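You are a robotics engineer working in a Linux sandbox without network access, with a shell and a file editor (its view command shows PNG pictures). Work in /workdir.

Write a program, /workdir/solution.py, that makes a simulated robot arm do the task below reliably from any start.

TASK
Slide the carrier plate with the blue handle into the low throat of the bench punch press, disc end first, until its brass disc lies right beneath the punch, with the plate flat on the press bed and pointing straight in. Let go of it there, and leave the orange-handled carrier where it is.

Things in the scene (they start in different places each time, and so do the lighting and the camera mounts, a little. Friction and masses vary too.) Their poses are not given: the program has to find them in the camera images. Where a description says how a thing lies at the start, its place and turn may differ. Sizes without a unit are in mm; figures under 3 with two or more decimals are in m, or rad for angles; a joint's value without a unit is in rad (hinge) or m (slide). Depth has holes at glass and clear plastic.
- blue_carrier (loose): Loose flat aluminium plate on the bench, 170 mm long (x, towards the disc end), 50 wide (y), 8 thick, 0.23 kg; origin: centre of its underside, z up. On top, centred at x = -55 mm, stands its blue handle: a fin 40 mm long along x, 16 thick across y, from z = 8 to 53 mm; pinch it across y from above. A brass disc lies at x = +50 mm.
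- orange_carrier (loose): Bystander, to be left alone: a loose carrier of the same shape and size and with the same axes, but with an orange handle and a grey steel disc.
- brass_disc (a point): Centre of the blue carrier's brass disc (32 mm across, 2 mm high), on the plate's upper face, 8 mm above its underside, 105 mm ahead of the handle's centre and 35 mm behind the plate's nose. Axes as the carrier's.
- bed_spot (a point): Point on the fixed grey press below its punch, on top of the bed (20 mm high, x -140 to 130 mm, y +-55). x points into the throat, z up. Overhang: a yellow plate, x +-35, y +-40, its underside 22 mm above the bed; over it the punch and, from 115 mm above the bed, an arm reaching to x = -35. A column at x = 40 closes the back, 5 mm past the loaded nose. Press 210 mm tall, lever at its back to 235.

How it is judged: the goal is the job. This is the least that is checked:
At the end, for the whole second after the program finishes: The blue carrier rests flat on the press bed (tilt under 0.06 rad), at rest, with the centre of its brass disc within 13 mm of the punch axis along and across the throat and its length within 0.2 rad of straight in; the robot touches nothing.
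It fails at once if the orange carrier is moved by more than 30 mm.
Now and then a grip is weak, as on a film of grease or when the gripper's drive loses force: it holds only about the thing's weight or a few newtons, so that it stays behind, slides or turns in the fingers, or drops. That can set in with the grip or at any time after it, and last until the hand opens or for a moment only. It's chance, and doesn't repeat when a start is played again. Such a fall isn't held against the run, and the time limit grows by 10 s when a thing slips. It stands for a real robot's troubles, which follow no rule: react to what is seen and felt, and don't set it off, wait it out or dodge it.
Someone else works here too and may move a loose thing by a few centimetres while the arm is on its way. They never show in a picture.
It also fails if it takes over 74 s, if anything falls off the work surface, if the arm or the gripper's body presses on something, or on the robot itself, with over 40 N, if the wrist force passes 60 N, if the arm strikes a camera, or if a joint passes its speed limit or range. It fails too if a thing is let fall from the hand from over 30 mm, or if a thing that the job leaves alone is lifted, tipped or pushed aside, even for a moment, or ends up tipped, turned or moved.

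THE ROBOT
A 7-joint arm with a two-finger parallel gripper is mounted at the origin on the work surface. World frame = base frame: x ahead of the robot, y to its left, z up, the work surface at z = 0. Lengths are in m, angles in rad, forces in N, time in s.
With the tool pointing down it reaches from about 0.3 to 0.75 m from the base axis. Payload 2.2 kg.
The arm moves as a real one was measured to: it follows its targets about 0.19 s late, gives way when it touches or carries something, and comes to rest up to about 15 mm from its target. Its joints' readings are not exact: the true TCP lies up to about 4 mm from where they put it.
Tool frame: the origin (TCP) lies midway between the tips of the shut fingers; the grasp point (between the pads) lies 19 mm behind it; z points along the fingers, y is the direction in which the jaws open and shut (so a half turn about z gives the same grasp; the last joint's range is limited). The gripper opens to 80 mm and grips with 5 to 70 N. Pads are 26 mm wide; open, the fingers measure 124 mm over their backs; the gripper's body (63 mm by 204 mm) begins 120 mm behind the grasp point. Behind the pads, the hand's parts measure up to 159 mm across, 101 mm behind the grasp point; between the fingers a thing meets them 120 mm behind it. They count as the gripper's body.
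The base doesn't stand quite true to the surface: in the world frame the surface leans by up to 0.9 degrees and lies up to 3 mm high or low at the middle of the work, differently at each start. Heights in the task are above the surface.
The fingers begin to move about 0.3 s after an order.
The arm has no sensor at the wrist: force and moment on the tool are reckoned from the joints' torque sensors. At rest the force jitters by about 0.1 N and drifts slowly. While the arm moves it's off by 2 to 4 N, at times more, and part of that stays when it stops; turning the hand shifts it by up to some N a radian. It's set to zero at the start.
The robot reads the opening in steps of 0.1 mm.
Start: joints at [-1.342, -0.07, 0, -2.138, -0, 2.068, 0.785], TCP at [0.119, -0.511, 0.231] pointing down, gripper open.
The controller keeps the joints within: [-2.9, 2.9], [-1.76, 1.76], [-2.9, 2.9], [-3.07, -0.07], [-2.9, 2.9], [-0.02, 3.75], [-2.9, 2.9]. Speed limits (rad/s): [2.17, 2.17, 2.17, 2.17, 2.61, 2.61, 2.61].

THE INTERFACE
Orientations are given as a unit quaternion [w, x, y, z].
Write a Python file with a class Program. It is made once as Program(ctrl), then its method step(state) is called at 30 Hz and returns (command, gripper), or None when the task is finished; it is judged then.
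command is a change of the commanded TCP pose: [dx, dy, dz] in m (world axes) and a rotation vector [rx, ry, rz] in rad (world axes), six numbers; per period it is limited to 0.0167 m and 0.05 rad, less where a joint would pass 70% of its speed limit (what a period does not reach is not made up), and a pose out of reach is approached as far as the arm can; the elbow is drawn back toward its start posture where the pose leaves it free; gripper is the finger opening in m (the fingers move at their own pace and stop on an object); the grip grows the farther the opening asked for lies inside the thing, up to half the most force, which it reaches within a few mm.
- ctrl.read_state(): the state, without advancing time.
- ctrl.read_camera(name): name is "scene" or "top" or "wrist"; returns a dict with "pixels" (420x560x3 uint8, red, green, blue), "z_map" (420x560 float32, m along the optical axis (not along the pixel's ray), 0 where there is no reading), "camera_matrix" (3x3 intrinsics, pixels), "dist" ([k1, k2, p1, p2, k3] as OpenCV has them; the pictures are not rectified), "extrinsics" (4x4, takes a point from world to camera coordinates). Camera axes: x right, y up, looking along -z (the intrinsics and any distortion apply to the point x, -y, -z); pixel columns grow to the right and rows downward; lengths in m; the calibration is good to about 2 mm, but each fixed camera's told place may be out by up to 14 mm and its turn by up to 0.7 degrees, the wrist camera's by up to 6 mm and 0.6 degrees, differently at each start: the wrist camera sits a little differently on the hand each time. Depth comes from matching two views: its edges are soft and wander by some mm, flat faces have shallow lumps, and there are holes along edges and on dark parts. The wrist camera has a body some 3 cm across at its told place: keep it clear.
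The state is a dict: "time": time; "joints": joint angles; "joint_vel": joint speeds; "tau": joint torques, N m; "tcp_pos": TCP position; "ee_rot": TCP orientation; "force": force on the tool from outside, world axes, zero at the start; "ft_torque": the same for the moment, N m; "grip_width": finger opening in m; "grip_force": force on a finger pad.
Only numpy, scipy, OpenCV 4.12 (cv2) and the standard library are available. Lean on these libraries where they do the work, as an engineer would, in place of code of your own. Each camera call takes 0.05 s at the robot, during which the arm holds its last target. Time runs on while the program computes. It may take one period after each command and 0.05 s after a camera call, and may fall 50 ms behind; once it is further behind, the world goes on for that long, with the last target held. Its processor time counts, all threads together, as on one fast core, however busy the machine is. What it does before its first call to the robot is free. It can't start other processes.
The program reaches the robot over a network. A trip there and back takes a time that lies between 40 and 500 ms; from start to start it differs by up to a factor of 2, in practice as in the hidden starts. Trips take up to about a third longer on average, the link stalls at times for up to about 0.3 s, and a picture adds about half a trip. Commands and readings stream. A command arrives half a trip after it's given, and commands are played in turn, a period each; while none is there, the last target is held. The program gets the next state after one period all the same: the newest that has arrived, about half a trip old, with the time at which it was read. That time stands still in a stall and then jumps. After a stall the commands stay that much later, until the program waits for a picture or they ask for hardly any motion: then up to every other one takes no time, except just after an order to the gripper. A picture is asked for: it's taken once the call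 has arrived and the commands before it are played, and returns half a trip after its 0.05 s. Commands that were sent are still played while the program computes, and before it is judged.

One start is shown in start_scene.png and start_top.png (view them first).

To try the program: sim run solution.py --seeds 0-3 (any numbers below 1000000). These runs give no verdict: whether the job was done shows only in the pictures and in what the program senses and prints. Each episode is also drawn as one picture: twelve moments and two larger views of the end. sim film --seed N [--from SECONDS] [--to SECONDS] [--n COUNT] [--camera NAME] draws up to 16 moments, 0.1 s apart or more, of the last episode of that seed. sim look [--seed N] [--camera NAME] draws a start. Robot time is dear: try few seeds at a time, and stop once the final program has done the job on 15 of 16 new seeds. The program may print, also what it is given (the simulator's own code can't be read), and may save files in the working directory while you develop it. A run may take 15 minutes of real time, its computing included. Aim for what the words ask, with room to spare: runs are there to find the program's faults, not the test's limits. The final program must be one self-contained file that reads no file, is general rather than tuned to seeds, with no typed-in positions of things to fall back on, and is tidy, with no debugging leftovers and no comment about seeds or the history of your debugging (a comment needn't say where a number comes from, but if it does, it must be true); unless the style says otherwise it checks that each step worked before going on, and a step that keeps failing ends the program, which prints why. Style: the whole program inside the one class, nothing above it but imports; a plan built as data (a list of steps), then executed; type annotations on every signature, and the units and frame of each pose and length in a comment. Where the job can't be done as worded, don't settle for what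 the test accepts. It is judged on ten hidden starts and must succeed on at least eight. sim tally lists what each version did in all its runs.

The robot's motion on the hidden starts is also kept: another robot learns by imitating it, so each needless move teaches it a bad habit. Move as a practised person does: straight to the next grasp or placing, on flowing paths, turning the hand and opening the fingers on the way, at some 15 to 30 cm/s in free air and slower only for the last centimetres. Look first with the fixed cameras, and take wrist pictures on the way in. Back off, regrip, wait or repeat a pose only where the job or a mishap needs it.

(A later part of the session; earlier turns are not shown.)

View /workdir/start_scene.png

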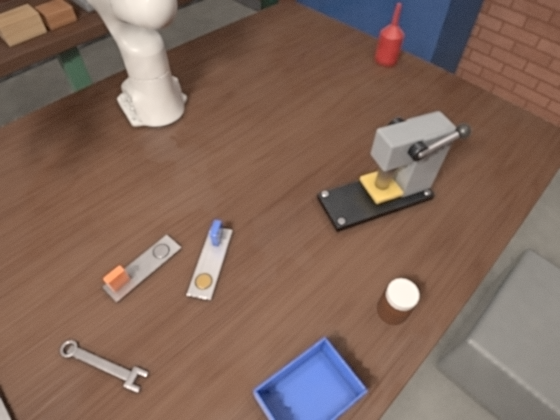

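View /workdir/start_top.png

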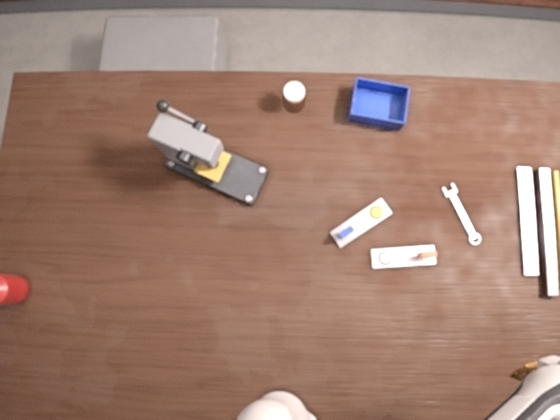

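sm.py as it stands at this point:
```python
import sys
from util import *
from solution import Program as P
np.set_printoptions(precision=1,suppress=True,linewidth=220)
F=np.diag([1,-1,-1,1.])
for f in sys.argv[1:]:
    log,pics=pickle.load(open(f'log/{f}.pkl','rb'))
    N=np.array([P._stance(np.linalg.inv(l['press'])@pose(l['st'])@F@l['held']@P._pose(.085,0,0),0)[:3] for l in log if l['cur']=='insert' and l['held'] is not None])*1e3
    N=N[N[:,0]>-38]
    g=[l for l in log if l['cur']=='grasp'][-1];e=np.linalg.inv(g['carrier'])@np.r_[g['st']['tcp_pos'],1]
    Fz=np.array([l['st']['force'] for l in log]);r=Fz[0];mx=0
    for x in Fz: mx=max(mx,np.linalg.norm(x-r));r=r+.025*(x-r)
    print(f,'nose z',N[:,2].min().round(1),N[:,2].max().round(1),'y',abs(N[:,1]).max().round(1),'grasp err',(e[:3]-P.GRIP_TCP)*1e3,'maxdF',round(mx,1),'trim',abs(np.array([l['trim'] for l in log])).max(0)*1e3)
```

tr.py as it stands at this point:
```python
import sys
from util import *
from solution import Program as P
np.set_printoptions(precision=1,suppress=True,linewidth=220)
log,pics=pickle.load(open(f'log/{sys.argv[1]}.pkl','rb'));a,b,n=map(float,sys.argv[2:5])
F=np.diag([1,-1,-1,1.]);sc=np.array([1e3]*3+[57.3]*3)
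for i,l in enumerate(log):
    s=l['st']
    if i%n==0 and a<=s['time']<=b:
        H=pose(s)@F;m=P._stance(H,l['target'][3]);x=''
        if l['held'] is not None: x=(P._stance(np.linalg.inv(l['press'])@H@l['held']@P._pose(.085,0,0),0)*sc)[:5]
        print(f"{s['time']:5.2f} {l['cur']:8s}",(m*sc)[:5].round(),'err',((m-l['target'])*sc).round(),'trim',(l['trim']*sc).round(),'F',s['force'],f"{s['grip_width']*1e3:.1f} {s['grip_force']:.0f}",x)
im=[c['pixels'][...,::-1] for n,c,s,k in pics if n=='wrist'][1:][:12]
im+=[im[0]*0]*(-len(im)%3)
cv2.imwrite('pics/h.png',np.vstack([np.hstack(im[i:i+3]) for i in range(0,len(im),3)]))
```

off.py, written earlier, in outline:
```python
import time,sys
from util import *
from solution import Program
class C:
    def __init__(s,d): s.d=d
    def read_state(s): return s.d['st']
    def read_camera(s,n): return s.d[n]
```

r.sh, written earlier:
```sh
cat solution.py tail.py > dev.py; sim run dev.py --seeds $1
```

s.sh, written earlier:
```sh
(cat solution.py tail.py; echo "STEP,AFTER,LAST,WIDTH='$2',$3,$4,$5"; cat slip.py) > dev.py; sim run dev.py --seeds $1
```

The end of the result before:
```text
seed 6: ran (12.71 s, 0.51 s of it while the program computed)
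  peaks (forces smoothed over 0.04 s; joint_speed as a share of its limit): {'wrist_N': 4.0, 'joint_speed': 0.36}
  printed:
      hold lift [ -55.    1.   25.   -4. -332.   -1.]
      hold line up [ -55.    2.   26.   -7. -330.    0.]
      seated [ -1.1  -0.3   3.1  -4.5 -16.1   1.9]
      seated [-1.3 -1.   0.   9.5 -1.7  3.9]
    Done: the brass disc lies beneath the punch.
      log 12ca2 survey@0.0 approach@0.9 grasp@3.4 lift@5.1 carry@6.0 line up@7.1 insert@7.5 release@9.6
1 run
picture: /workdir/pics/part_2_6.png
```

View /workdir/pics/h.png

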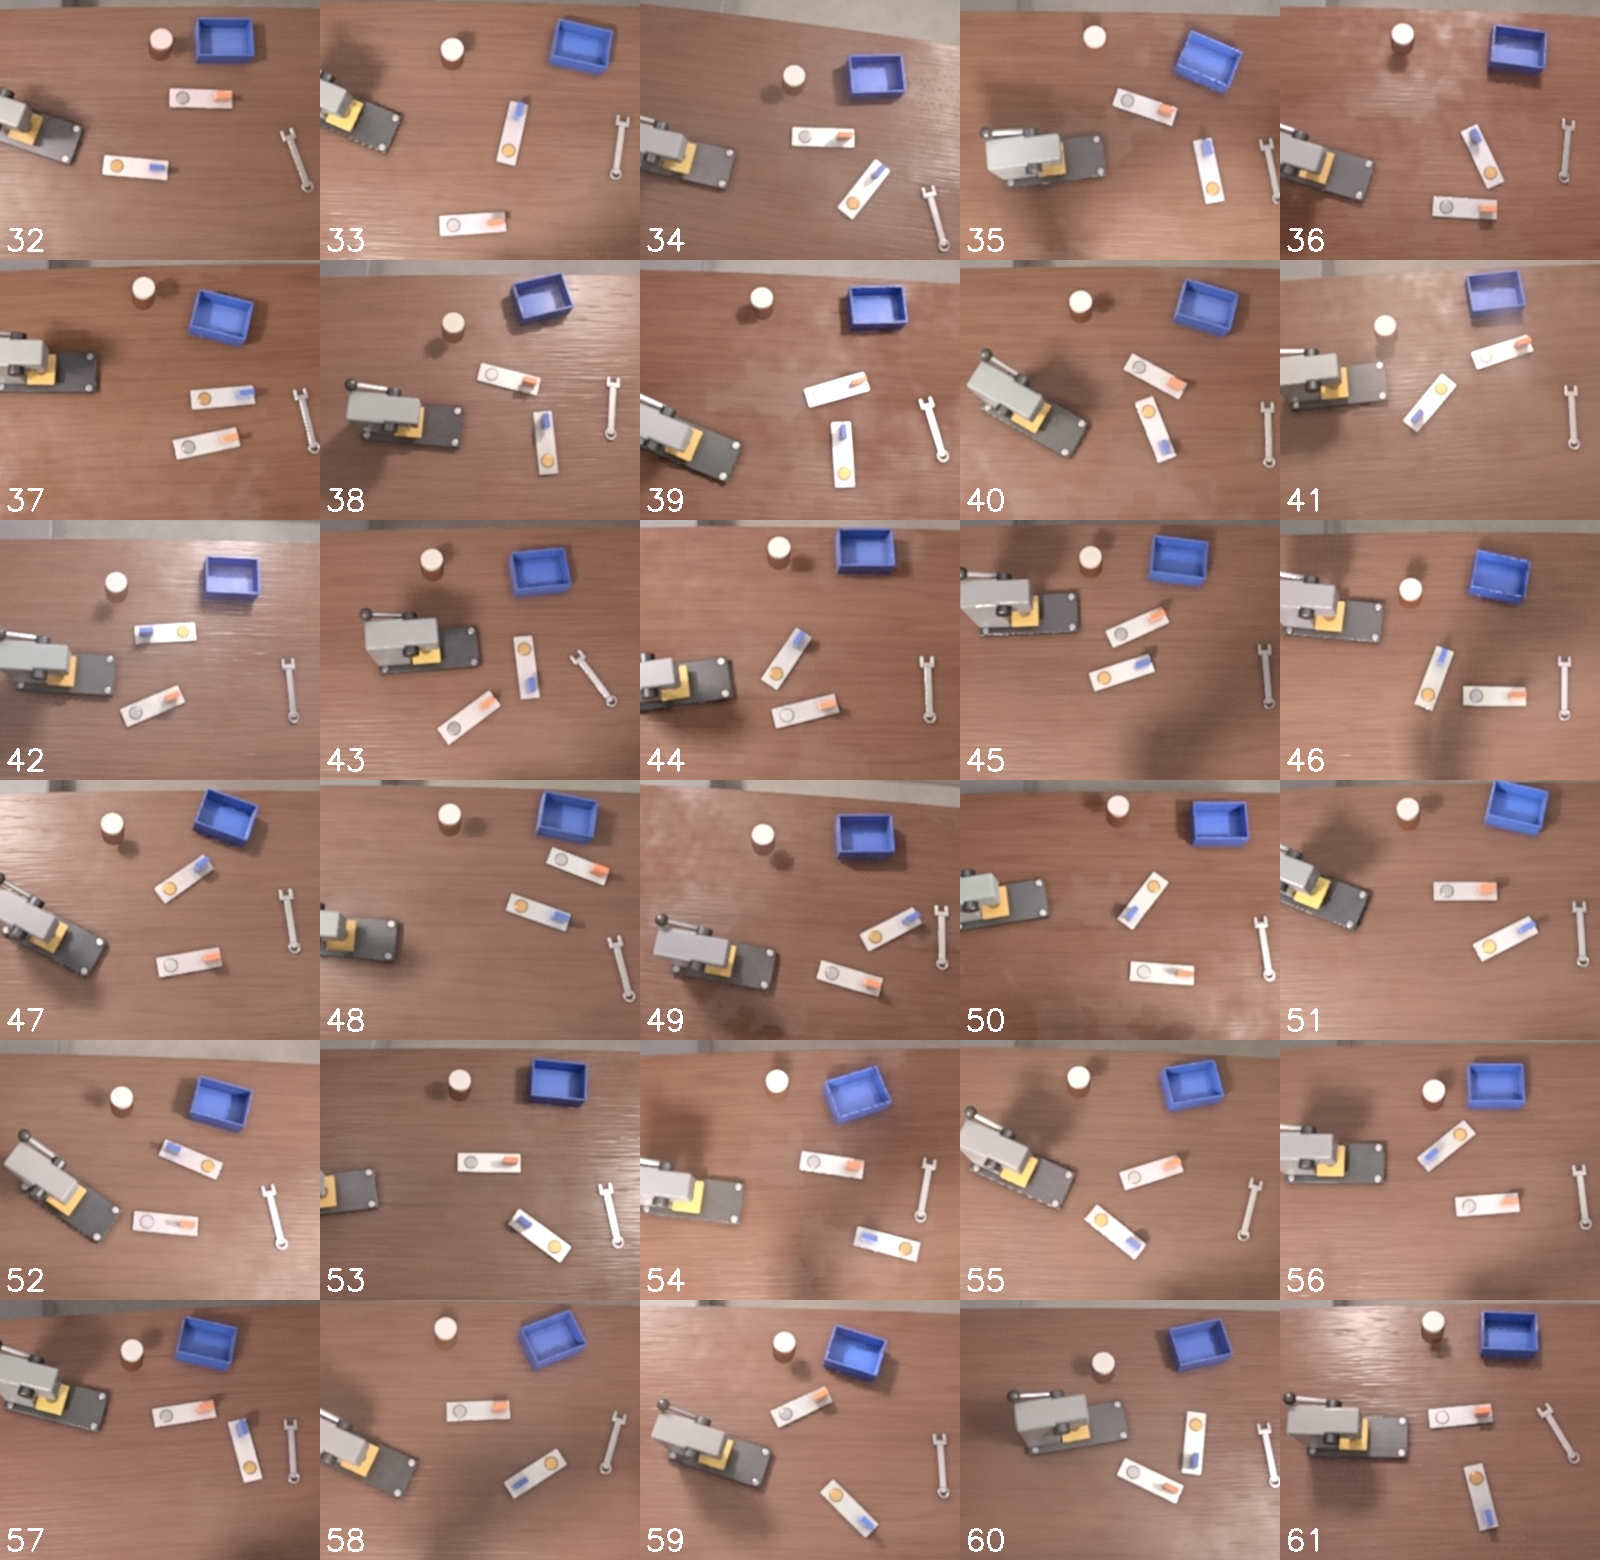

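```bash
cd /workdir; sh r.sh 35,36,53,57 | tee out.txt | grep -v drawn; python3 sm.py $(grep -o 'log .....' out.txt | cut -c5-); sh s.sh 6 carry 26 8 0.021; sim tally | tail -3
```

```text
seed 35: stopped at 8.07 s: the program stopped with an error, or used up its computing time (8.07 s, 0.46 s of it while the program computed)
  peaks (forces smoothed over 0.04 s; joint_speed as a share of its limit): {'wrist_N': 2.61, 'joint_speed': 0.47}; upsets: ['blue_carrier was moved 22 mm at 3.4 s']
  printed:
    Traceback (most recent call last):
      File "/workdir/dev.py", line 845, in _check_hold
        try: super()._check_hold(v)
             ~~~~~~~~~~~~~~~~~~~^^^
      File "/workdir/dev.py", line 324, in _check_hold
        self._watch_grip()
        ~~~~~~~~~~~~~~~~^^
      File "/workdir/dev.py", line 709, in _watch_grip
        raise self.Mishap("the carrier slipped out of the fingers")
    program.Program.Mishap: the carrier slipped out of the fingers
    
    During handling of the above exception, another exception occurred:
    
    Traceback (most recent call last):
    ValueError: not enough values to unpack (expected 2, got 0)
    
    During handling of the above exception, another exception occurred:
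    
    Traceback (most recent call last):
      File "/workdir/dev.py", line 848, in step
        r = super().step(st); s.ctrl.n += 1
      File "/workdir/dev.py", line 137, in step
        return next(self.commands, None)
      File "/workdir/dev.py", line 150, in _execute
        yield from step.action()
      File "/workdir/dev.py", line 839, in f
        yield from st.action()
      File "/workdir/dev.py", line 213, in _lift
        self._check_hold(self._look("wrist"))
        ~~~~~~~~~~~~~~~~^^^^^^^^^^^^^^^^^^^^^
      File "/workdir/dev.py", line 846, in _check_hold
        finally: print('  hold', s.cur, np.round(s._stance(np.linalg.inv(s.held), 0) * 1e3, 0))
                                                           ~~~~~~~~~~~~~^^^^^^^^
    numpy.linalg.LinAlgError: 0-dimensional array given. Array must be at least two-dimensional
seed 36: ran (17.21 s, 0.62 s of it while the program computed)
  peaks (forces smoothed over 0.04 s; joint_speed as a share of its limit): {'wrist_N': 4.12, 'joint_speed': 0.47}
  printed:
      hold lift [ -45.    2.   23.    4. -386.   -6.]
      hold line up [ -45.    2.   23.   -4. -386.   -5.]
      seated [-2.4  1.2 -0.   2.3  1.8 -0. ]
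      seated [-2.9 -0.9  0.1 -3.6 -6.2 -3.1]
    Done: the brass disc lies beneath the punch.
      log f5653 survey@0.0 approach@1.4 grasp@6.0 lift@7.8 carry@8.7 line up@11.0 insert@11.4 release@13.9
seed 53: ran (22.57 s, 0.78 s of it while the program computed)
  peaks (forces smoothed over 0.04 s; joint_speed as a share of its limit): {'wrist_N': 5.45, 'joint_speed': 0.72}
  printed:
      hold lift [ -45.   -0.   42.   11. -325.   -7.]
    6.2 s, lift: the carrier sits badly in the fingers: tilt 0.02 rad, 0.007 m along and 0.019 m up the handle
      hold lift [ -46.   -1.   26.   39. -304.   -8.]
      hold line up [ -45.   -1.   26.   28. -305.  -10.]
      seated [ -9.2  -3.5   1.6 -30.2  -7.6  -9.4]
    18.6 s, insert: the disc is off by (-0.009, -0.004, 0.002) m, yaw -0.03, pitch -0.01, roll -0.01 rad
      hold line up [ -46.   -1.   27.   33. -305.  -13.]
      seated [-2.5 -1.   0.1 -8.4 -1.7 -7.6]
      seated [ -1.2  -3.3   0.2 -34.   -5.9  -2.1]
    Done: the brass disc lies beneath the punch.
      log 85ee4 survey@0.0 approach@1.3 grasp@3.6 lift@5.4 approach@8.3 grasp@8.9 lift@10.7 carry@11.4 line up@14.9 insert@15.4 line up@18.6 insert@18.9 release@19.6
seed 57: ran (16.89 s, 0.63 s of it while the program computed)
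  peaks (forces smoothed over 0.04 s; joint_speed as a share of its limit): {'wrist_N': 4.32, 'joint_speed': 0.53}
  printed:
      hold lift [ -46.   -1.   21.   27. -322.  -10.]
      hold line up [ -46.   -1.   21.   19. -323.  -10.]
      seated [ -0.2   3.1   2.9   6.3 -14.    2.1]
      seated [ -1.1  -3.1   0.1 -19.1  -4.   -3. ]
    Done: the brass disc lies beneath the punch.
      log 6b2ca survey@0.0 approach@1.6 grasp@6.1 lift@7.9 carry@9.0 line up@10.9 insert@11.4 release@13.7
4 run
f5653 nose z 0.0 2.7 y 3.9 grasp err [ 4.8 -1.4 -1.7] maxdF 6.4 trim [ 6.3  6.2  6.1 15.8  8.6 14. ]
85ee4 nose z 0.0 11.8 y 6.9 grasp err [ 5.2 -6.5  3.3] maxdF 7.2 trim [ 31.6  15.9  19.4 218.2  22.6  20.8]
6b2ca nose z 0.8 4.3 y 4.2 grasp err [ 5.4  6.3 -2.2] maxdF 8.0 trim [ 6.5  7.1  7.2 10.6 11.8 12.4]
seed 6: ran (18.68 s, 0.71 s of it while the program computed)
  peaks (forces smoothed over 0.04 s; joint_speed as a share of its limit): {'wrist_N': 4.4, 'joint_speed': 0.49}
  printed:
      hold lift [ -54.    1.   26.   -3. -331.   -2.]
      INJECT 6.8917
      hold line up [ -54.    2.   26.   -6. -330.   -1.]
    7.4 s, line up: the grip is weak
      hold lift [ -55.    2.   26.   -6. -325.   -0.]
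      hold line up [ -55.    1.   26.   -2. -325.   -2.]
      seated [ -0.3   0.1   3.   -3.2 -15.1  -0. ]
      seated [ 0.6  0.   0.1 18.1 -4.   5.7]
    Done: the brass disc lies beneath the punch.
      log a240f survey@0.0 approach@0.9 grasp@3.4 lift@5.1 carry@6.0 line up@7.1 approach@8.8 grasp@9.5 lift@11.3 carry@12.2 line up@12.6 insert@12.9 release@15.3
seed 6 drawn, picture: /workdir/pics/film_37_6.png
1 run
version 15, dev.py: 4 runs, on seeds 35-36,53,57; peak wrist force 6 N, highest fall 0 mm, largest shift of a thing to be left alone 0 mm
version 16, dev.py: 1 runs, on seeds 6; peak wrist force 4 N, highest fall 29 mm, largest shift of a thing to be left alone 0 mm
The program as it stands hasn't run.
```

```bash
cd /workdir; sed -i "s/finally: print('  hold', s.cur, np.round/finally: print('  hold', s.cur, s.held is not None and np.round/" tail.py; python3 tr.py 85ee4 3 19.8 6|cut -c1-185; python3 - <<'E'
from off import *
log,pics=pickle.load(open('log/85ee4.pkl','rb'));p=Program(C({'st':log[0]['st']}))
for l in log[::6]:
    if 10.9<l['st']['time']<17: print(round(l['st']['time'],2),l['target'][:5],l['st']['joints'].round(2),l['st']['joint_vel'].round(1),p._joints(l['target']).round(2))
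E
```

View /workdir/pics/h.png

```text
 3.02 approach [ 342. -288.  153. -106.  -15.] err [-99. -83.  45.   8.   2.  -1.] trim [-2.  1.  0. -1. -0.  0.] F [-0.1 -1.1  1.8] 50.0 0 
 3.81 grasp    [ 436. -198.  107. -114.  -18.] err [-7.  7.  8.  1. -0. -0.] trim [-1. -1.  1. -1. -0.  0.] F [0.6 1.1 1.5] 50.0 0 
 4.00 grasp    [ 437. -200.  106. -114.  -18.] err [-8.  8. 39.  0.  0. -1.] trim [-0. -3.  2. -1.  0.  0.] F [1.4 1.6 1.4] 50.0 0 
 4.18 grasp    [ 436. -205.  104. -114.  -19.] err [-9.  3. 60.  0. -0. -1.] trim [ 1. -3.  2. -1.  0.  0.] F [3.5 1.3 2. ] 50.0 0 
 4.40 grasp    [ 436. -212.   84. -114.  -18.] err [-9. -4. 54. -0.  0. -1.] trim [ 2. -2.  2. -1.  0.  0.] F [ 1.4 -0.1  1.6] 50.0 0 
 4.60 grasp    [ 438. -210.   63. -114.  -18.] err [-7. -2. 37.  0.  0. -1.] trim [ 3. -1.  2. -1.  0.  0.] F [ 3.  -1.1  2.5] 50.0 0 
 4.79 grasp    [ 440. -208.   49. -114.  -19.] err [-4. -0. 23.  0. -0. -1.] trim [ 3. -1.  2. -1.  0.  0.] F [ 3.5 -0.2  2.4] 50.0 0 
 4.98 grasp    [ 441. -208.   45. -113.  -19.] err [-4. -0. 18.  1. -0. -1.] trim [ 3. -1.  2. -1.  0.  0.] F [2.  0.5 3.4] 49.3 0 
 5.16 grasp    [ 441. -209.   45. -114.  -19.] err [-3. -1. 18.  0. -0. -1.] trim [ 3. -1.  2. -1.  0.  0.] F [2.2 0.5 2.5] 34.3 0 
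 5.39 lift     [ 441. -210.   45. -114.  -19.] err [-3. -2. 15.  0. -0. -1.] trim [ 3. -1.  1. -1.  0.  0.] F [ 4.  -0.6  0.6] 13.7 35 [-649.6  214.1    5.2  149.3   -1.4]
 5.59 lift     [ 442. -210.   45. -114.  -19.] err [ -3.  -2. -23.   0.  -0.  -0.] trim [ 4. -1. -3. -1.  0.  1.] F [1.4 0.5 3.2] 13.7 35 [-649.5  213.8    5.1  149.3   -1.3]
 5.81 lift     [ 442. -209.   46. -114.  -19.] err [ -2.  -1. -56.   0.  -0.  -0.] trim [ 4. -0. -3. -1.  0.  1.] F [ 1.8 -0.2 -1.5] 13.7 35 [-648.7  213.9    5.4  149.    -1.2]
 6.37 lift     [ 454. -205.  121. -115.  -18.] err [ 8.  2. 19. -1.  1.  1.] trim [ 2. -1. -5. -1.  0.  1.] F [ 1.9  0.1 -3.4] 13.7 35 [-639.   199.2   58.2  147.7    0.5]
 6.57 lift     [ 453. -205.  121. -115.  -18.] err [ 3.  1. 47. -1.  1.  1.] trim [ -0.  -2. -11.  -0.   0.   0.] F [ 3.3  0.4 -3.4] 13.7 35 [-638.8  200.2   58.5  147.7    0.5]
 6.75 lift     [ 449. -204.  112. -115.  -18.] err [-5.  3. 58. -1.  1.  1.] trim [ -1.  -3. -14.  -0.   0.   0.] F [ 1.2 -1.3  0.1] 13.7 35 [-636.5  203.8   49.4  147.8    0.4]
 6.97 lift     [ 450. -201.   80. -113.  -18.] err [-6.  5. 35.  1.  1. -0.] trim [ -1.  -4. -14.  -0.  -0.   0.] F [ 1.7 -1.9 -0.3] 13.7 35 [-634.9  201.1   18.5  149.     0.2]
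 7.16 lift     [ 449. -198.   53. -113.  -19.] err [-6.  8.  8.  1.  1. -1.] trim [ -0.  -5. -14.  -0.  -0.   0.] F [ 2.4  0.1 -1.3] 13.7 35 [-632.5  201.4   -8.6  149.3    0. ]
 7.34 lift     [ 450. -198.   46. -113.  -19.] err [-5.  7.  0.  1.  1. -1.] trim [ -0.  -5. -14.  -0.  -0.   0.] F [ 1.7 -0.8 -1.5] 13.7 35 
 7.56 lift     [ 452. -201.   47. -113.  -19.] err [-3.  5.  2.  1.  0. -1.] trim [ -0.  -5. -14.  -0.  -0.   0.] F [ 1.2  0.1 -2.1] 13.7 35 
 7.77 lift     [ 453. -201.   47. -113.  -19.] err [-3.  5.  1.  1.  0. -1.] trim [-0. -5. -0. -1. -0.  0.] F [ 1.1  0.2 -0.1] 21.4 0 
 7.95 lift     [ 455. -202.   48. -113.  -19.] err [ -0.   4. -27.   1.   0.  -0.] trim [-0. -6. -2. -1. -0.  1.] F [ 1.4  0.4 -0.2] 39.4 0 
 8.15 lift     [ 458. -204.   54. -113.  -19.] err [  3.   2. -54.   1.   0.   0.] trim [-0. -7. -2. -1. -0.  1.] F [ 1.8  1.  -1.7] 49.7 0 
 8.37 approach [ 460. -210.   83. -115.  -20.] err [  4.  -5. -29.  -2.  -1.   0.] trim [-1. -6. -2. -1. -0.  1.] F [ 2.5  0.1 -1.7] 50.0 0 
 8.56 grasp    [ 461. -211.  117. -115.  -20.] err [  2. -11.   6.  -6.  -1.   0.] trim [-2. -5. -4. -0. -0.  0.] F [1.  1.2 1.3] 50.0 0 
 9.14 grasp    [ 459. -201.  123. -110.  -19.] err [ 2. -3. 36.  0. -1. -0.] trim [-2. -5. -8. -0. -0.  0.] F [ 2.3 -1.9  2.3] 50.0 0 
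 9.36 grasp    [ 458. -200.  122. -109.  -19.] err [ 1. -3. 65.  1. -0. -1.] trim [ -2.  -5. -11.  -1.   0.   1.] F [ 3.1 -1.3  3.8] 50.0 0 
 9.58 grasp    [ 451. -195.   96. -109.  -18.] err [-5.  2. 60.  1.  0. -1.] trim [ -1.  -6. -12.  -1.   0.   1.] F [ 1.1 -0.   3.8] 50.0 0 
 9.78 grasp    [ 447. -197.   62. -110.  -18.] err [-10.   1.  35.   0.   0.  -1.] trim [ -0.  -6. -12.  -1.  -0.   1.] F [ 1.7 -0.5  2.6] 50.0 0 
 9.98 grasp    [ 446. -198.   39. -110.  -18.] err [-10.  -0.  13.   0.   0.  -1.] trim [  1.  -6. -12.  -1.  -0.   1.] F [ 1.7 -0.1  4. ] 50.0 0 
10.18 grasp    [ 447. -199.   30. -110.  -18.] err [-10.  -1.   4.   0.   0.  -1.] trim [  1.  -6. -12.  -1.  -0.   1.] F [1.6 1.1 2.9] 50.0 0 
10.35 grasp    [ 447. -199.   29. -110.  -18.] err [-9. -1.  3.  0.  1. -1.] trim [  1.  -6. -12.  -1.  -0.   1.] F [1.2 1.2 2.6] 40.7 0 
10.55 grasp    [ 448. -199.   30. -110.  -18.] err [-8. -1.  3.  0.  1. -1.] trim [  1.  -6. -12.  -1.  -0.   1.] F [1.1 1.9 2.1] 21.0 0 
10.76 lift     [ 449. -199.   30. -110.  -18.] err [ -8.  -2. -16.  -0.   0.  -0.] trim [  3.  -6. -12.  -1.  -0.   1.] F [1.3 1.6 1.9] 14.4 35 [-644.   197.6  -10.6  153.    -1.1]
10.97 lift     [ 449. -199.   30. -110.  -18.] err [ -8.  -2. -59.  -0.   0.  -0.] trim [  5.  -5. -13.  -1.  -0.   1.] F [ 0.9  2.1 -0. ] 14.4 35 [-644.1  197.4  -10.6  153.    -1.1]
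11.18 lift     [ 451. -200.   39. -110.  -19.] err [ -5.  -2. -68.  -0.  -1.  -0.] trim [  6.  -5. -13.  -1.  -0.   1.] F [-0.1 -0.1 -3.9] 14.4 35 [-645.   196.    -0.8  152.8   -1.5]
11.75 carry    [ 467. -199.  111. -111.  -18.] err [ 18. -15.   4. -10.  -0.   2.] trim [  2.  -4. -17.  -0.  -0.   1.] F [ 3.  -1.5 -2. ] 14.4 35 [-639.1  179.6   66.5  150.5   -0.9]
11.96 carry    [ 465. -198.  109. -110.  -18.] err [ 25. -36.   3. -24.  -1.   1.] trim [ -0.  -4. -19.  -0.  -0.   0.] F [ 4.  -1.7  0.3] 14.4 35 [-638.4  180.6   64.6  151.2   -0.9]
12.17 carry    [ 458. -186.   99. -101.  -18.] err [ 26. -46.  -8. -30.  -1.  -1.] trim [ -1.  -4. -19.  -0.  -0.   0.] F [ 2.5 -2.2 -0.9] 14.4 35 [-633.2  168.9   54.4  159.6   -1. ]
12.36 carry    [ 450. -166.   93.  -88.  -18.] err [ 24. -48. -13. -32.  -0.  -1.] trim [ -1.  -4. -17.  -0.  -0.   1.] F [ 1.8 -0.7 -1.4] 14.4 35 [-619.3  146.2   48.   172.6   -0.7]
12.57 carry    [ 439. -142.   93.  -72.  -17.] err [ 16. -44. -13. -30.   0.  -1.] trim [ -2.  -4. -16.  -0.  -0.   1.] F [ 0.9 -0.9 -2.6] 14.4 35 [-592.6  118.5   46.6 -171.7    0. ]
12.78 carry    [ 430. -119.   95.  -59.  -17.] err [  9. -40. -11. -29.   1.  -1.] trim [ -2.  -4. -16.  -0.  -0.   1.] F [ 0.6 -0.5 -1.7] 14.4 35 [-560.4   94.    47.1 -157.8    0.7]
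12.97 carry    [ 423. -102.   97.  -45.  -17.] err [  3. -38.  -9. -27.   1.  -1.] trim [ -2.  -4. -15.  -0.  -0.   1.] F [ 0.9 -2.  -1.5] 14.4 35 [-526.5   71.1   49.  -144.2    0.7]
13.07 carry    [421. -93.  98. -38. -17.] err [ -0. -45.  -8. -30.   1.  -1.] trim [ -2.  -4. -15.  -0.  -0.   1.] F [-1.2 -3.1 -2.4] 14.4 35 [-506.9   60.1   50.  -136.9    0.7]
13.38 carry    [417. -70. 100. -21. -17.] err [ -6. -38.  -5. -25.   1.  -1.] trim [ -1.  -4. -14.  -0.  -0.   1.] F [-2.1 -4.2 -2.6] 14.4 35 [-454.5   38.    51.7 -120.4    0.9]
13.58 carry    [417. -59. 101. -12. -16.] err [-10. -44.  -4. -27.   1.  -1.] trim [ -1.  -3. -13.  -0.  -1.   1.] F [-1.9 -3.3 -2.9] 14.4 35 [-425.7   28.3   52.3 -111.7    1. ]
13.77 carry    [418. -45. 101.  -3. -16.] err [-14. -50.  -4. -31.   1.  -0.] trim [ -0.  -3. -13.  -1.  -1.   1.] F [-0.7 -3.  -1.4] 14.4 35 [-391.4   19.5   51.9 -102.2    1.3]
13.93 carry    [418. -28.  99.   6. -16.] err [-23. -56.  -6. -37.   1.   0.] trim [  0.  -3. -13.  -1.  -1.   1.] F [-0.2 -3.9 -3. ] 14.4 35 [-353.3   14.6   49.5  -92.9    1.5]
14.18 carry    [422.  -2.  98.  21. -16.] err [-32. -55.  -7. -37.   1.   1.] trim [  1.  -3. -12.  -1.  -1.   1.] F [-0.9 -4.7 -3.5] 14.4 35 [-293.6   10.6   48.8  -77.6    1.1]
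14.36 carry    [429.  17.  99.  33. -17.] err [-44. -61.  -6. -39.   0.   1.] trim [  1.  -3. -12.  -1.  -1.   1.] F [-1.  -6.2 -3.3] 14.4 35 [-248.5   10.8   50.7  -65.4    0.9]
14.57 carry    [439.  46. 103.  49. -18.] err [-63. -63.  -1. -39.  -1.   2.] trim [  2.  -4. -11.  -1.  -1.   1.] F [-1.2 -5.2 -2. ] 14.4 35 [-191.6   16.3   57.4  -49.9   -0.1]
14.78 carry    [452.  76. 105.  65. -19.] err [-85. -60.   1. -33.  -2.   3.] trim [  2.  -4. -11.  -0.  -1.   1.] F [ 0.5 -5.2 -0.5] 14.4 35 [-138.7   27.9   62.1  -33.3   -1.4]
15.37 insert   [509. 118. 105.  88. -16.] err [-35. -22.   2. -11.   0.   0.] trim [  3.  -5. -11.  -0.  -1.   1.] F [ 0.9 -3.1 -2.4] 14.4 35 [-83.7  16.3  56.2  -9.8   0.9]
15.57 insert   [511. 116. 105.  88. -16.] err [-34. -17.  15. -10.   0.   0.] trim [  3.  -5. -12.  -1.  -1.   1.] F [ 1.5 -3.2 -2.1] 14.4 35 [-85.4  15.2  56.2  -9.3   0.7]
15.74 insert   [511. 114. 103.  89. -16.] err [-35. -12.  31.  -9.   1.  -0.] trim [  5.  -3. -11.   0.  -1.   1.] F [ 2.  -0.1 -1.4] 14.4 35 [-88.   16.2  53.8  -9.1   0.8]
15.97 insert   [515.  98.  93.  87. -17.] err [-32. -24.  40. -11.   1.   0.] trim [ 9.  1. -9.  2. -1.  0.] F [ 0.5 -3.2 -2.3] 14.4 35 [-105.    10.5   43.9  -10.9    0.7]
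16.17 insert   [517.  90.  77.  86. -17.] err [-28. -49.  30. -12.  -0.   0.] trim [13.  4. -9.  4. -1.  0.] F [ 2.5 -3.3 -0.8] 14.4 35 [-112.2    7.9   30.5  -11.4   -0.1]
16.36 insert   [519.  93.  61.  88. -18.] err [-23. -66.  15. -10.  -0.   1.] trim [16.  8. -8.  6. -0.  0.] F [ 3.5 -6.2 -0.6] 14.4 35 [-108.6    8.4   15.8   -9.9   -0.6]
16.57 insert   [517. 123.  51.  89. -19.] err [-23. -56.   5.  -9.  -1.   2.] trim [19.  9. -6.  7. -0. -0.] F [ 1.7 -6.5 -1.6] 14.4 35 [-77.6  10.2   7.   -8.5  -1.3]
16.77 insert   [518. 149.  51.  90. -19.] err [-20. -50.   6.  -8.  -1.   1.] trim [22.  8. -6.  8. -0. -0.] F [ 2.  -6.8 -2.9] 14.4 35 [-52.1   9.7   7.7  -7.1  -1.4]
16.98 insert   [522. 169.  54.  91. -18.] err [-14. -49.   9.  -6.  -1.   1.] trim [25.  7. -8.  9.  0. -1.] F [ 1.6 -5.7 -1.8] 14.4 35 [-32.2   6.3  10.   -6.   -1.1]
17.17 insert   [525. 187.  56.  93. -18.] err [ -9. -45.  12.  -5.  -1.   0.] trim [27.  7. -9.  9.  0. -1.] F [ 2.  -5.9 -0.9] 14.4 35 [-15.    3.2  11.8  -5.   -1. ]
17.36 insert   [525. 204.  55.  94. -18.] err [ -8. -34.  11.  -4.  -1.   0.] trim [ 28.   6. -11.  10.   0.  -1.] F [ 1.7 -6.  -1.3] 14.4 35 [ 2.4  2.6 10.3 -4.1 -0.8]
17.57 insert   [526. 220.  53.  94. -18.] err [ -8. -20.   8.  -3.  -1.   0.] trim [ 30.   6. -12.  11.   0.  -1.] F [ 2.3 -5.4 -1.7] 14.4 35 [17.9  2.2  8.1 -3.4 -0.8]
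17.76 insert   [527. 227.  51.  95. -18.] err [ -6. -13.   7.  -3.  -1.  -0.] trim [ 31.   6. -13.  11.   1.  -0.] F [ 0.7 -5.6 -1. ] 14.4 35 [25.1  0.6  6.4 -2.9 -0.8]
17.93 insert   [530. 229.  50.  95. -18.] err [ -3. -11.   5.  -2.  -1.  -1.] trim [ 32.   6. -14.  11.   1.  -0.] F [ 1.6 -4.9 -1.1] 14.4 35 [27.  -1.5  5.3 -2.6 -0.9]
18.16 insert   [533. 229.  48.  96. -18.] err [ -1. -11.   4.  -2.  -1.  -1.] trim [ 31.   6. -14.  12.   1.  -0.] F [ 0.7 -5.4  0.1] 14.4 35 [26.5 -3.1  3.7 -2.1 -1. ]
18.38 insert   [535. 228.  47.  96. -18.] err [  1. -11.   3.  -2.  -1.  -1.] trim [ 30.   8. -14.  12.   1.  -0.] F [-0.2 -4.8  2.9] 14.4 35 [25.8 -4.6  2.8 -1.9 -0.8]
18.57 line up  [535. 229.  47.  96. -18.] err [  2. -11.   3.  -2.  -0.  -1.] trim [ 29.  11. -14.  12.   1.   0.] F [ 0.2 -5.   2.6] 14.4 35 [23.4 -5.8  0.6 -2.3 -0.3]
19.10 insert   [535. 232.  47.  97. -18.] err [ 2. -9.  2. -2. -0. -0.] trim [ 29.  13. -15.  12.   1.   0.] F [ 0.2 -5.   2.3] 14.4 34 [27.  -5.4  0.1 -1.9 -0.1]
19.32 insert   [535. 233.  47.  97. -17.] err [ 2. -9.  2. -2. -0. -0.] trim [ 29.  15. -16.  12.   1.   0.] F [ 0.4 -4.   1. ] 14.4 34 [27.6 -4.9  0.  -1.6 -0.1]
19.49 insert   [534. 236.  47.  98. -18.] err [ 1. -6.  2. -1. -0. -0.] trim [ 28.  16. -16.  12.   1.   0.] F [ 2.2 -3.8  0.4] 14.4 34 [30.5 -2.8  0.1 -0.9 -0.1]
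19.71 release  [533. 238.  47.  98. -18.] err [ 0. -4.  2. -0. -0. -0.] trim [ 28.  16. -17.  12.   1.   1.] F [ 2.7 -5.1  0.5] 14.4 34 
10.97 [ 0.456 -0.197  0.088 -1.92  -0.317] [-0.07  0.2  -0.22 -2.4  -0.49  2.53  2.83] [ 0. -0.  0.  0.  0. -0.  0.] [-0.27  0.08  0.   -2.38 -0.47  2.39  2.79]
11.18 [ 0.456 -0.197  0.106 -1.92  -0.314] [-0.06  0.19 -0.22 -2.39 -0.48  2.5   2.83] [ 0.1 -0.2  0.   0.1  0.1 -0.3 -0. ] [-0.27  0.04  0.   -2.37 -0.45  2.35  2.76]
11.75 [ 0.449 -0.184  0.106 -1.764 -0.313] [-0.05  0.05 -0.21 -2.35 -0.45  2.36  2.78] [ 0.  0. -0. -0.  0. -0. -0.] [-0.25 -0.01  0.   -2.45 -0.48  2.41  2.66]
11.96 [ 0.439 -0.162  0.106 -1.504 -0.311] [-0.05  0.05 -0.21 -2.36 -0.45  2.36  2.77] [ 0.  -0.   0.  -0.1 -0.   0.  -0.3] [-0.23 -0.1   0.   -2.57 -0.51  2.51  2.47]
12.17 [ 0.432 -0.14   0.106 -1.244 -0.31 ] [-0.05  0.04 -0.2  -2.41 -0.48  2.4   2.67] [ 0.  -0.2  0.1 -0.4 -0.3  0.4 -0.6] [-0.22 -0.18  0.   -2.68 -0.53  2.61  2.25]
12.36 [ 0.426 -0.119  0.106 -0.984 -0.308] [-0.05 -0.02 -0.18 -2.51 -0.53  2.49  2.52] [-0.  -0.4  0.1 -0.6 -0.3  0.5 -0.9] [-0.21 -0.24  0.   -2.77 -0.51  2.71  2.  ]
12.57 [ 0.422 -0.098  0.106 -0.729 -0.307] [-0.04 -0.11 -0.18 -2.63 -0.57  2.59  2.31] [ 0.  -0.4 -0.  -0.5 -0.1  0.4 -1.1] [-0.2  -0.29  0.   -2.84 -0.44  2.79  1.71]
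12.78 [ 0.421 -0.079  0.106 -0.509 -0.306] [-0.04 -0.19 -0.18 -2.73 -0.58  2.68  2.09] [ 0.1 -0.4 -0.1 -0.4 -0.   0.4 -1.1] [-0.18 -0.32  0.   -2.88 -0.32  2.84  1.41]
12.97 [ 0.42  -0.063  0.106 -0.314 -0.304] [-0.   -0.25 -0.22 -2.8  -0.58  2.74  1.86] [ 0.2 -0.3 -0.3 -0.3 -0.   0.3 -1.2] [-0.15 -0.33  0.   -2.91 -0.17  2.87  1.11]
13.07 [ 0.421 -0.048  0.106 -0.128 -0.303] [ 0.03 -0.27 -0.25 -2.83 -0.57  2.77  1.73] [ 0.3 -0.2 -0.3 -0.3  0.1  0.2 -1.2] [-0.11 -0.34  0.   -2.92 -0.01  2.88  0.81]
13.38 [ 0.423 -0.032  0.105  0.06  -0.302] [ 0.13 -0.33 -0.36 -2.88 -0.53  2.82  1.41] [ 0.3 -0.1 -0.2 -0.1  0.1  0.  -0.7] [-0.07 -0.34  0.   -2.91  0.16  2.87  0.5 ]
13.58 [ 0.426 -0.015  0.105  0.261 -0.301] [ 0.2  -0.35 -0.43 -2.89 -0.51  2.83  1.24] [ 0.5 -0.1 -0.4 -0.   0.2  0.  -1. ] [-0.04 -0.32  0.   -2.89  0.3   2.84  0.21]
13.77 [ 0.432  0.005  0.105  0.49  -0.299] [ 0.3  -0.36 -0.52 -2.89 -0.46  2.83  1.04] [ 0.6 -0.1 -0.6  0.   0.3  0.  -1.1] [-0.01 -0.29  0.   -2.84  0.42  2.78 -0.09]
13.93 [ 0.441  0.028  0.105  0.749 -0.297] [ 0.41 -0.37 -0.62 -2.89 -0.41  2.83  0.85] [ 0.7 -0.1 -0.6  0.   0.3 -0.  -1.2] [ 0.01 -0.24  0.   -2.76  0.48  2.71 -0.38]
14.18 [ 0.454  0.052  0.105  1.009 -0.295] [ 0.59 -0.38 -0.77 -2.87 -0.33  2.82  0.54] [ 0.8 -0.  -0.6  0.2  0.4 -0.2 -1.3] [ 0.03 -0.17  0.   -2.67  0.5   2.62 -0.61]
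14.36 [ 0.473  0.079  0.105  1.269 -0.292] [ 0.74 -0.39 -0.88 -2.83 -0.26  2.78  0.29] [ 0.9 -0.  -0.7  0.3  0.5 -0.3 -1.5] [ 0.06 -0.07  0.   -2.54  0.48  2.53 -0.81]
14.57 [ 0.502  0.108  0.104  1.529 -0.29 ] [ 0.93 -0.38 -1.02 -2.76 -0.15  2.71 -0.02] [ 1.   0.  -0.7  0.4  0.6 -0.4 -1.5] [ 0.1   0.05  0.   -2.38  0.44  2.43 -0.98]
14.78 [ 0.537  0.136  0.104  1.712 -0.287] [ 1.18 -0.35 -1.2  -2.65 -0.02  2.62 -0.36] [ 1.3  0.3 -1.   0.6  0.6 -0.5 -1.5] [ 0.13  0.18  0.   -2.19  0.4   2.34 -1.08]
15.37 [ 0.544  0.14   0.104  1.733 -0.287] [ 1.94 -0.28 -1.82 -2.36  0.02  2.47 -0.67] [ 0.3 -0.1 -0.2  0.2 -0.2 -0.1  0. ] [ 0.14  0.2   0.   -2.16  0.4   2.32 -1.09]
15.57 [ 0.545  0.133  0.09   1.723 -0.292] [ 1.95 -0.29 -1.84 -2.35  0.01  2.47 -0.67] [ 0.  -0.1 -0.   0.  -0.  -0.  -0. ] [ 0.12  0.23  0.   -2.16  0.41  2.34 -1.11]
15.74 [ 0.546  0.126  0.072  1.712 -0.299] [ 1.95 -0.31 -1.85 -2.35 -0.01  2.47 -0.67] [ 0.  -0.1 -0.1  0.  -0.2 -0.   0.1] [ 0.11  0.27  0.   -2.16  0.44  2.37 -1.14]
15.97 [ 0.547  0.122  0.053  1.705 -0.303] [ 1.96 -0.34 -1.89 -2.35 -0.06  2.48 -0.64] [ 0.1 -0.3 -0.3 -0.  -0.2  0.1  0.1] [ 0.1   0.31  0.   -2.16  0.46  2.4  -1.17]
16.17 [ 0.545  0.139  0.047  1.705 -0.303] [ 1.98 -0.4  -1.95 -2.34 -0.12  2.51 -0.62] [ 0.2 -0.3 -0.3  0.1 -0.3  0.1  0.1] [ 0.14  0.32  0.   -2.17  0.47  2.42 -1.15]
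16.36 [ 0.542  0.159  0.046  1.705 -0.303] [ 2.04 -0.47 -2.   -2.33 -0.19  2.52 -0.6 ] [ 0.3 -0.3 -0.2  0.1 -0.3  0.1  0.2] [ 0.17  0.32  0.   -2.17  0.48  2.44 -1.12]
16.57 [ 0.54   0.179  0.046  1.705 -0.303] [ 2.11 -0.52 -2.03 -2.31 -0.24  2.53 -0.54] [ 0.3 -0.2 -0.   0.1 -0.2  0.   0.3] [ 0.21  0.32  0.   -2.16  0.48  2.45 -1.09]
16.77 [ 0.538  0.199  0.045  1.705 -0.303] [ 2.16 -0.55 -2.03 -2.29 -0.27  2.53 -0.5 ] [ 0.2 -0.1  0.   0.1 -0.1  0.   0.2] [ 0.25  0.33  0.   -2.16  0.49  2.46 -1.06]
16.98 [ 0.536  0.218  0.045  1.705 -0.303] [ 2.21 -0.56 -2.03 -2.27 -0.31  2.53 -0.46] [ 0.2 -0.1 -0.   0.1 -0.2 -0.   0.2] [ 0.28  0.34  0.   -2.15  0.49  2.47 -1.03]
```

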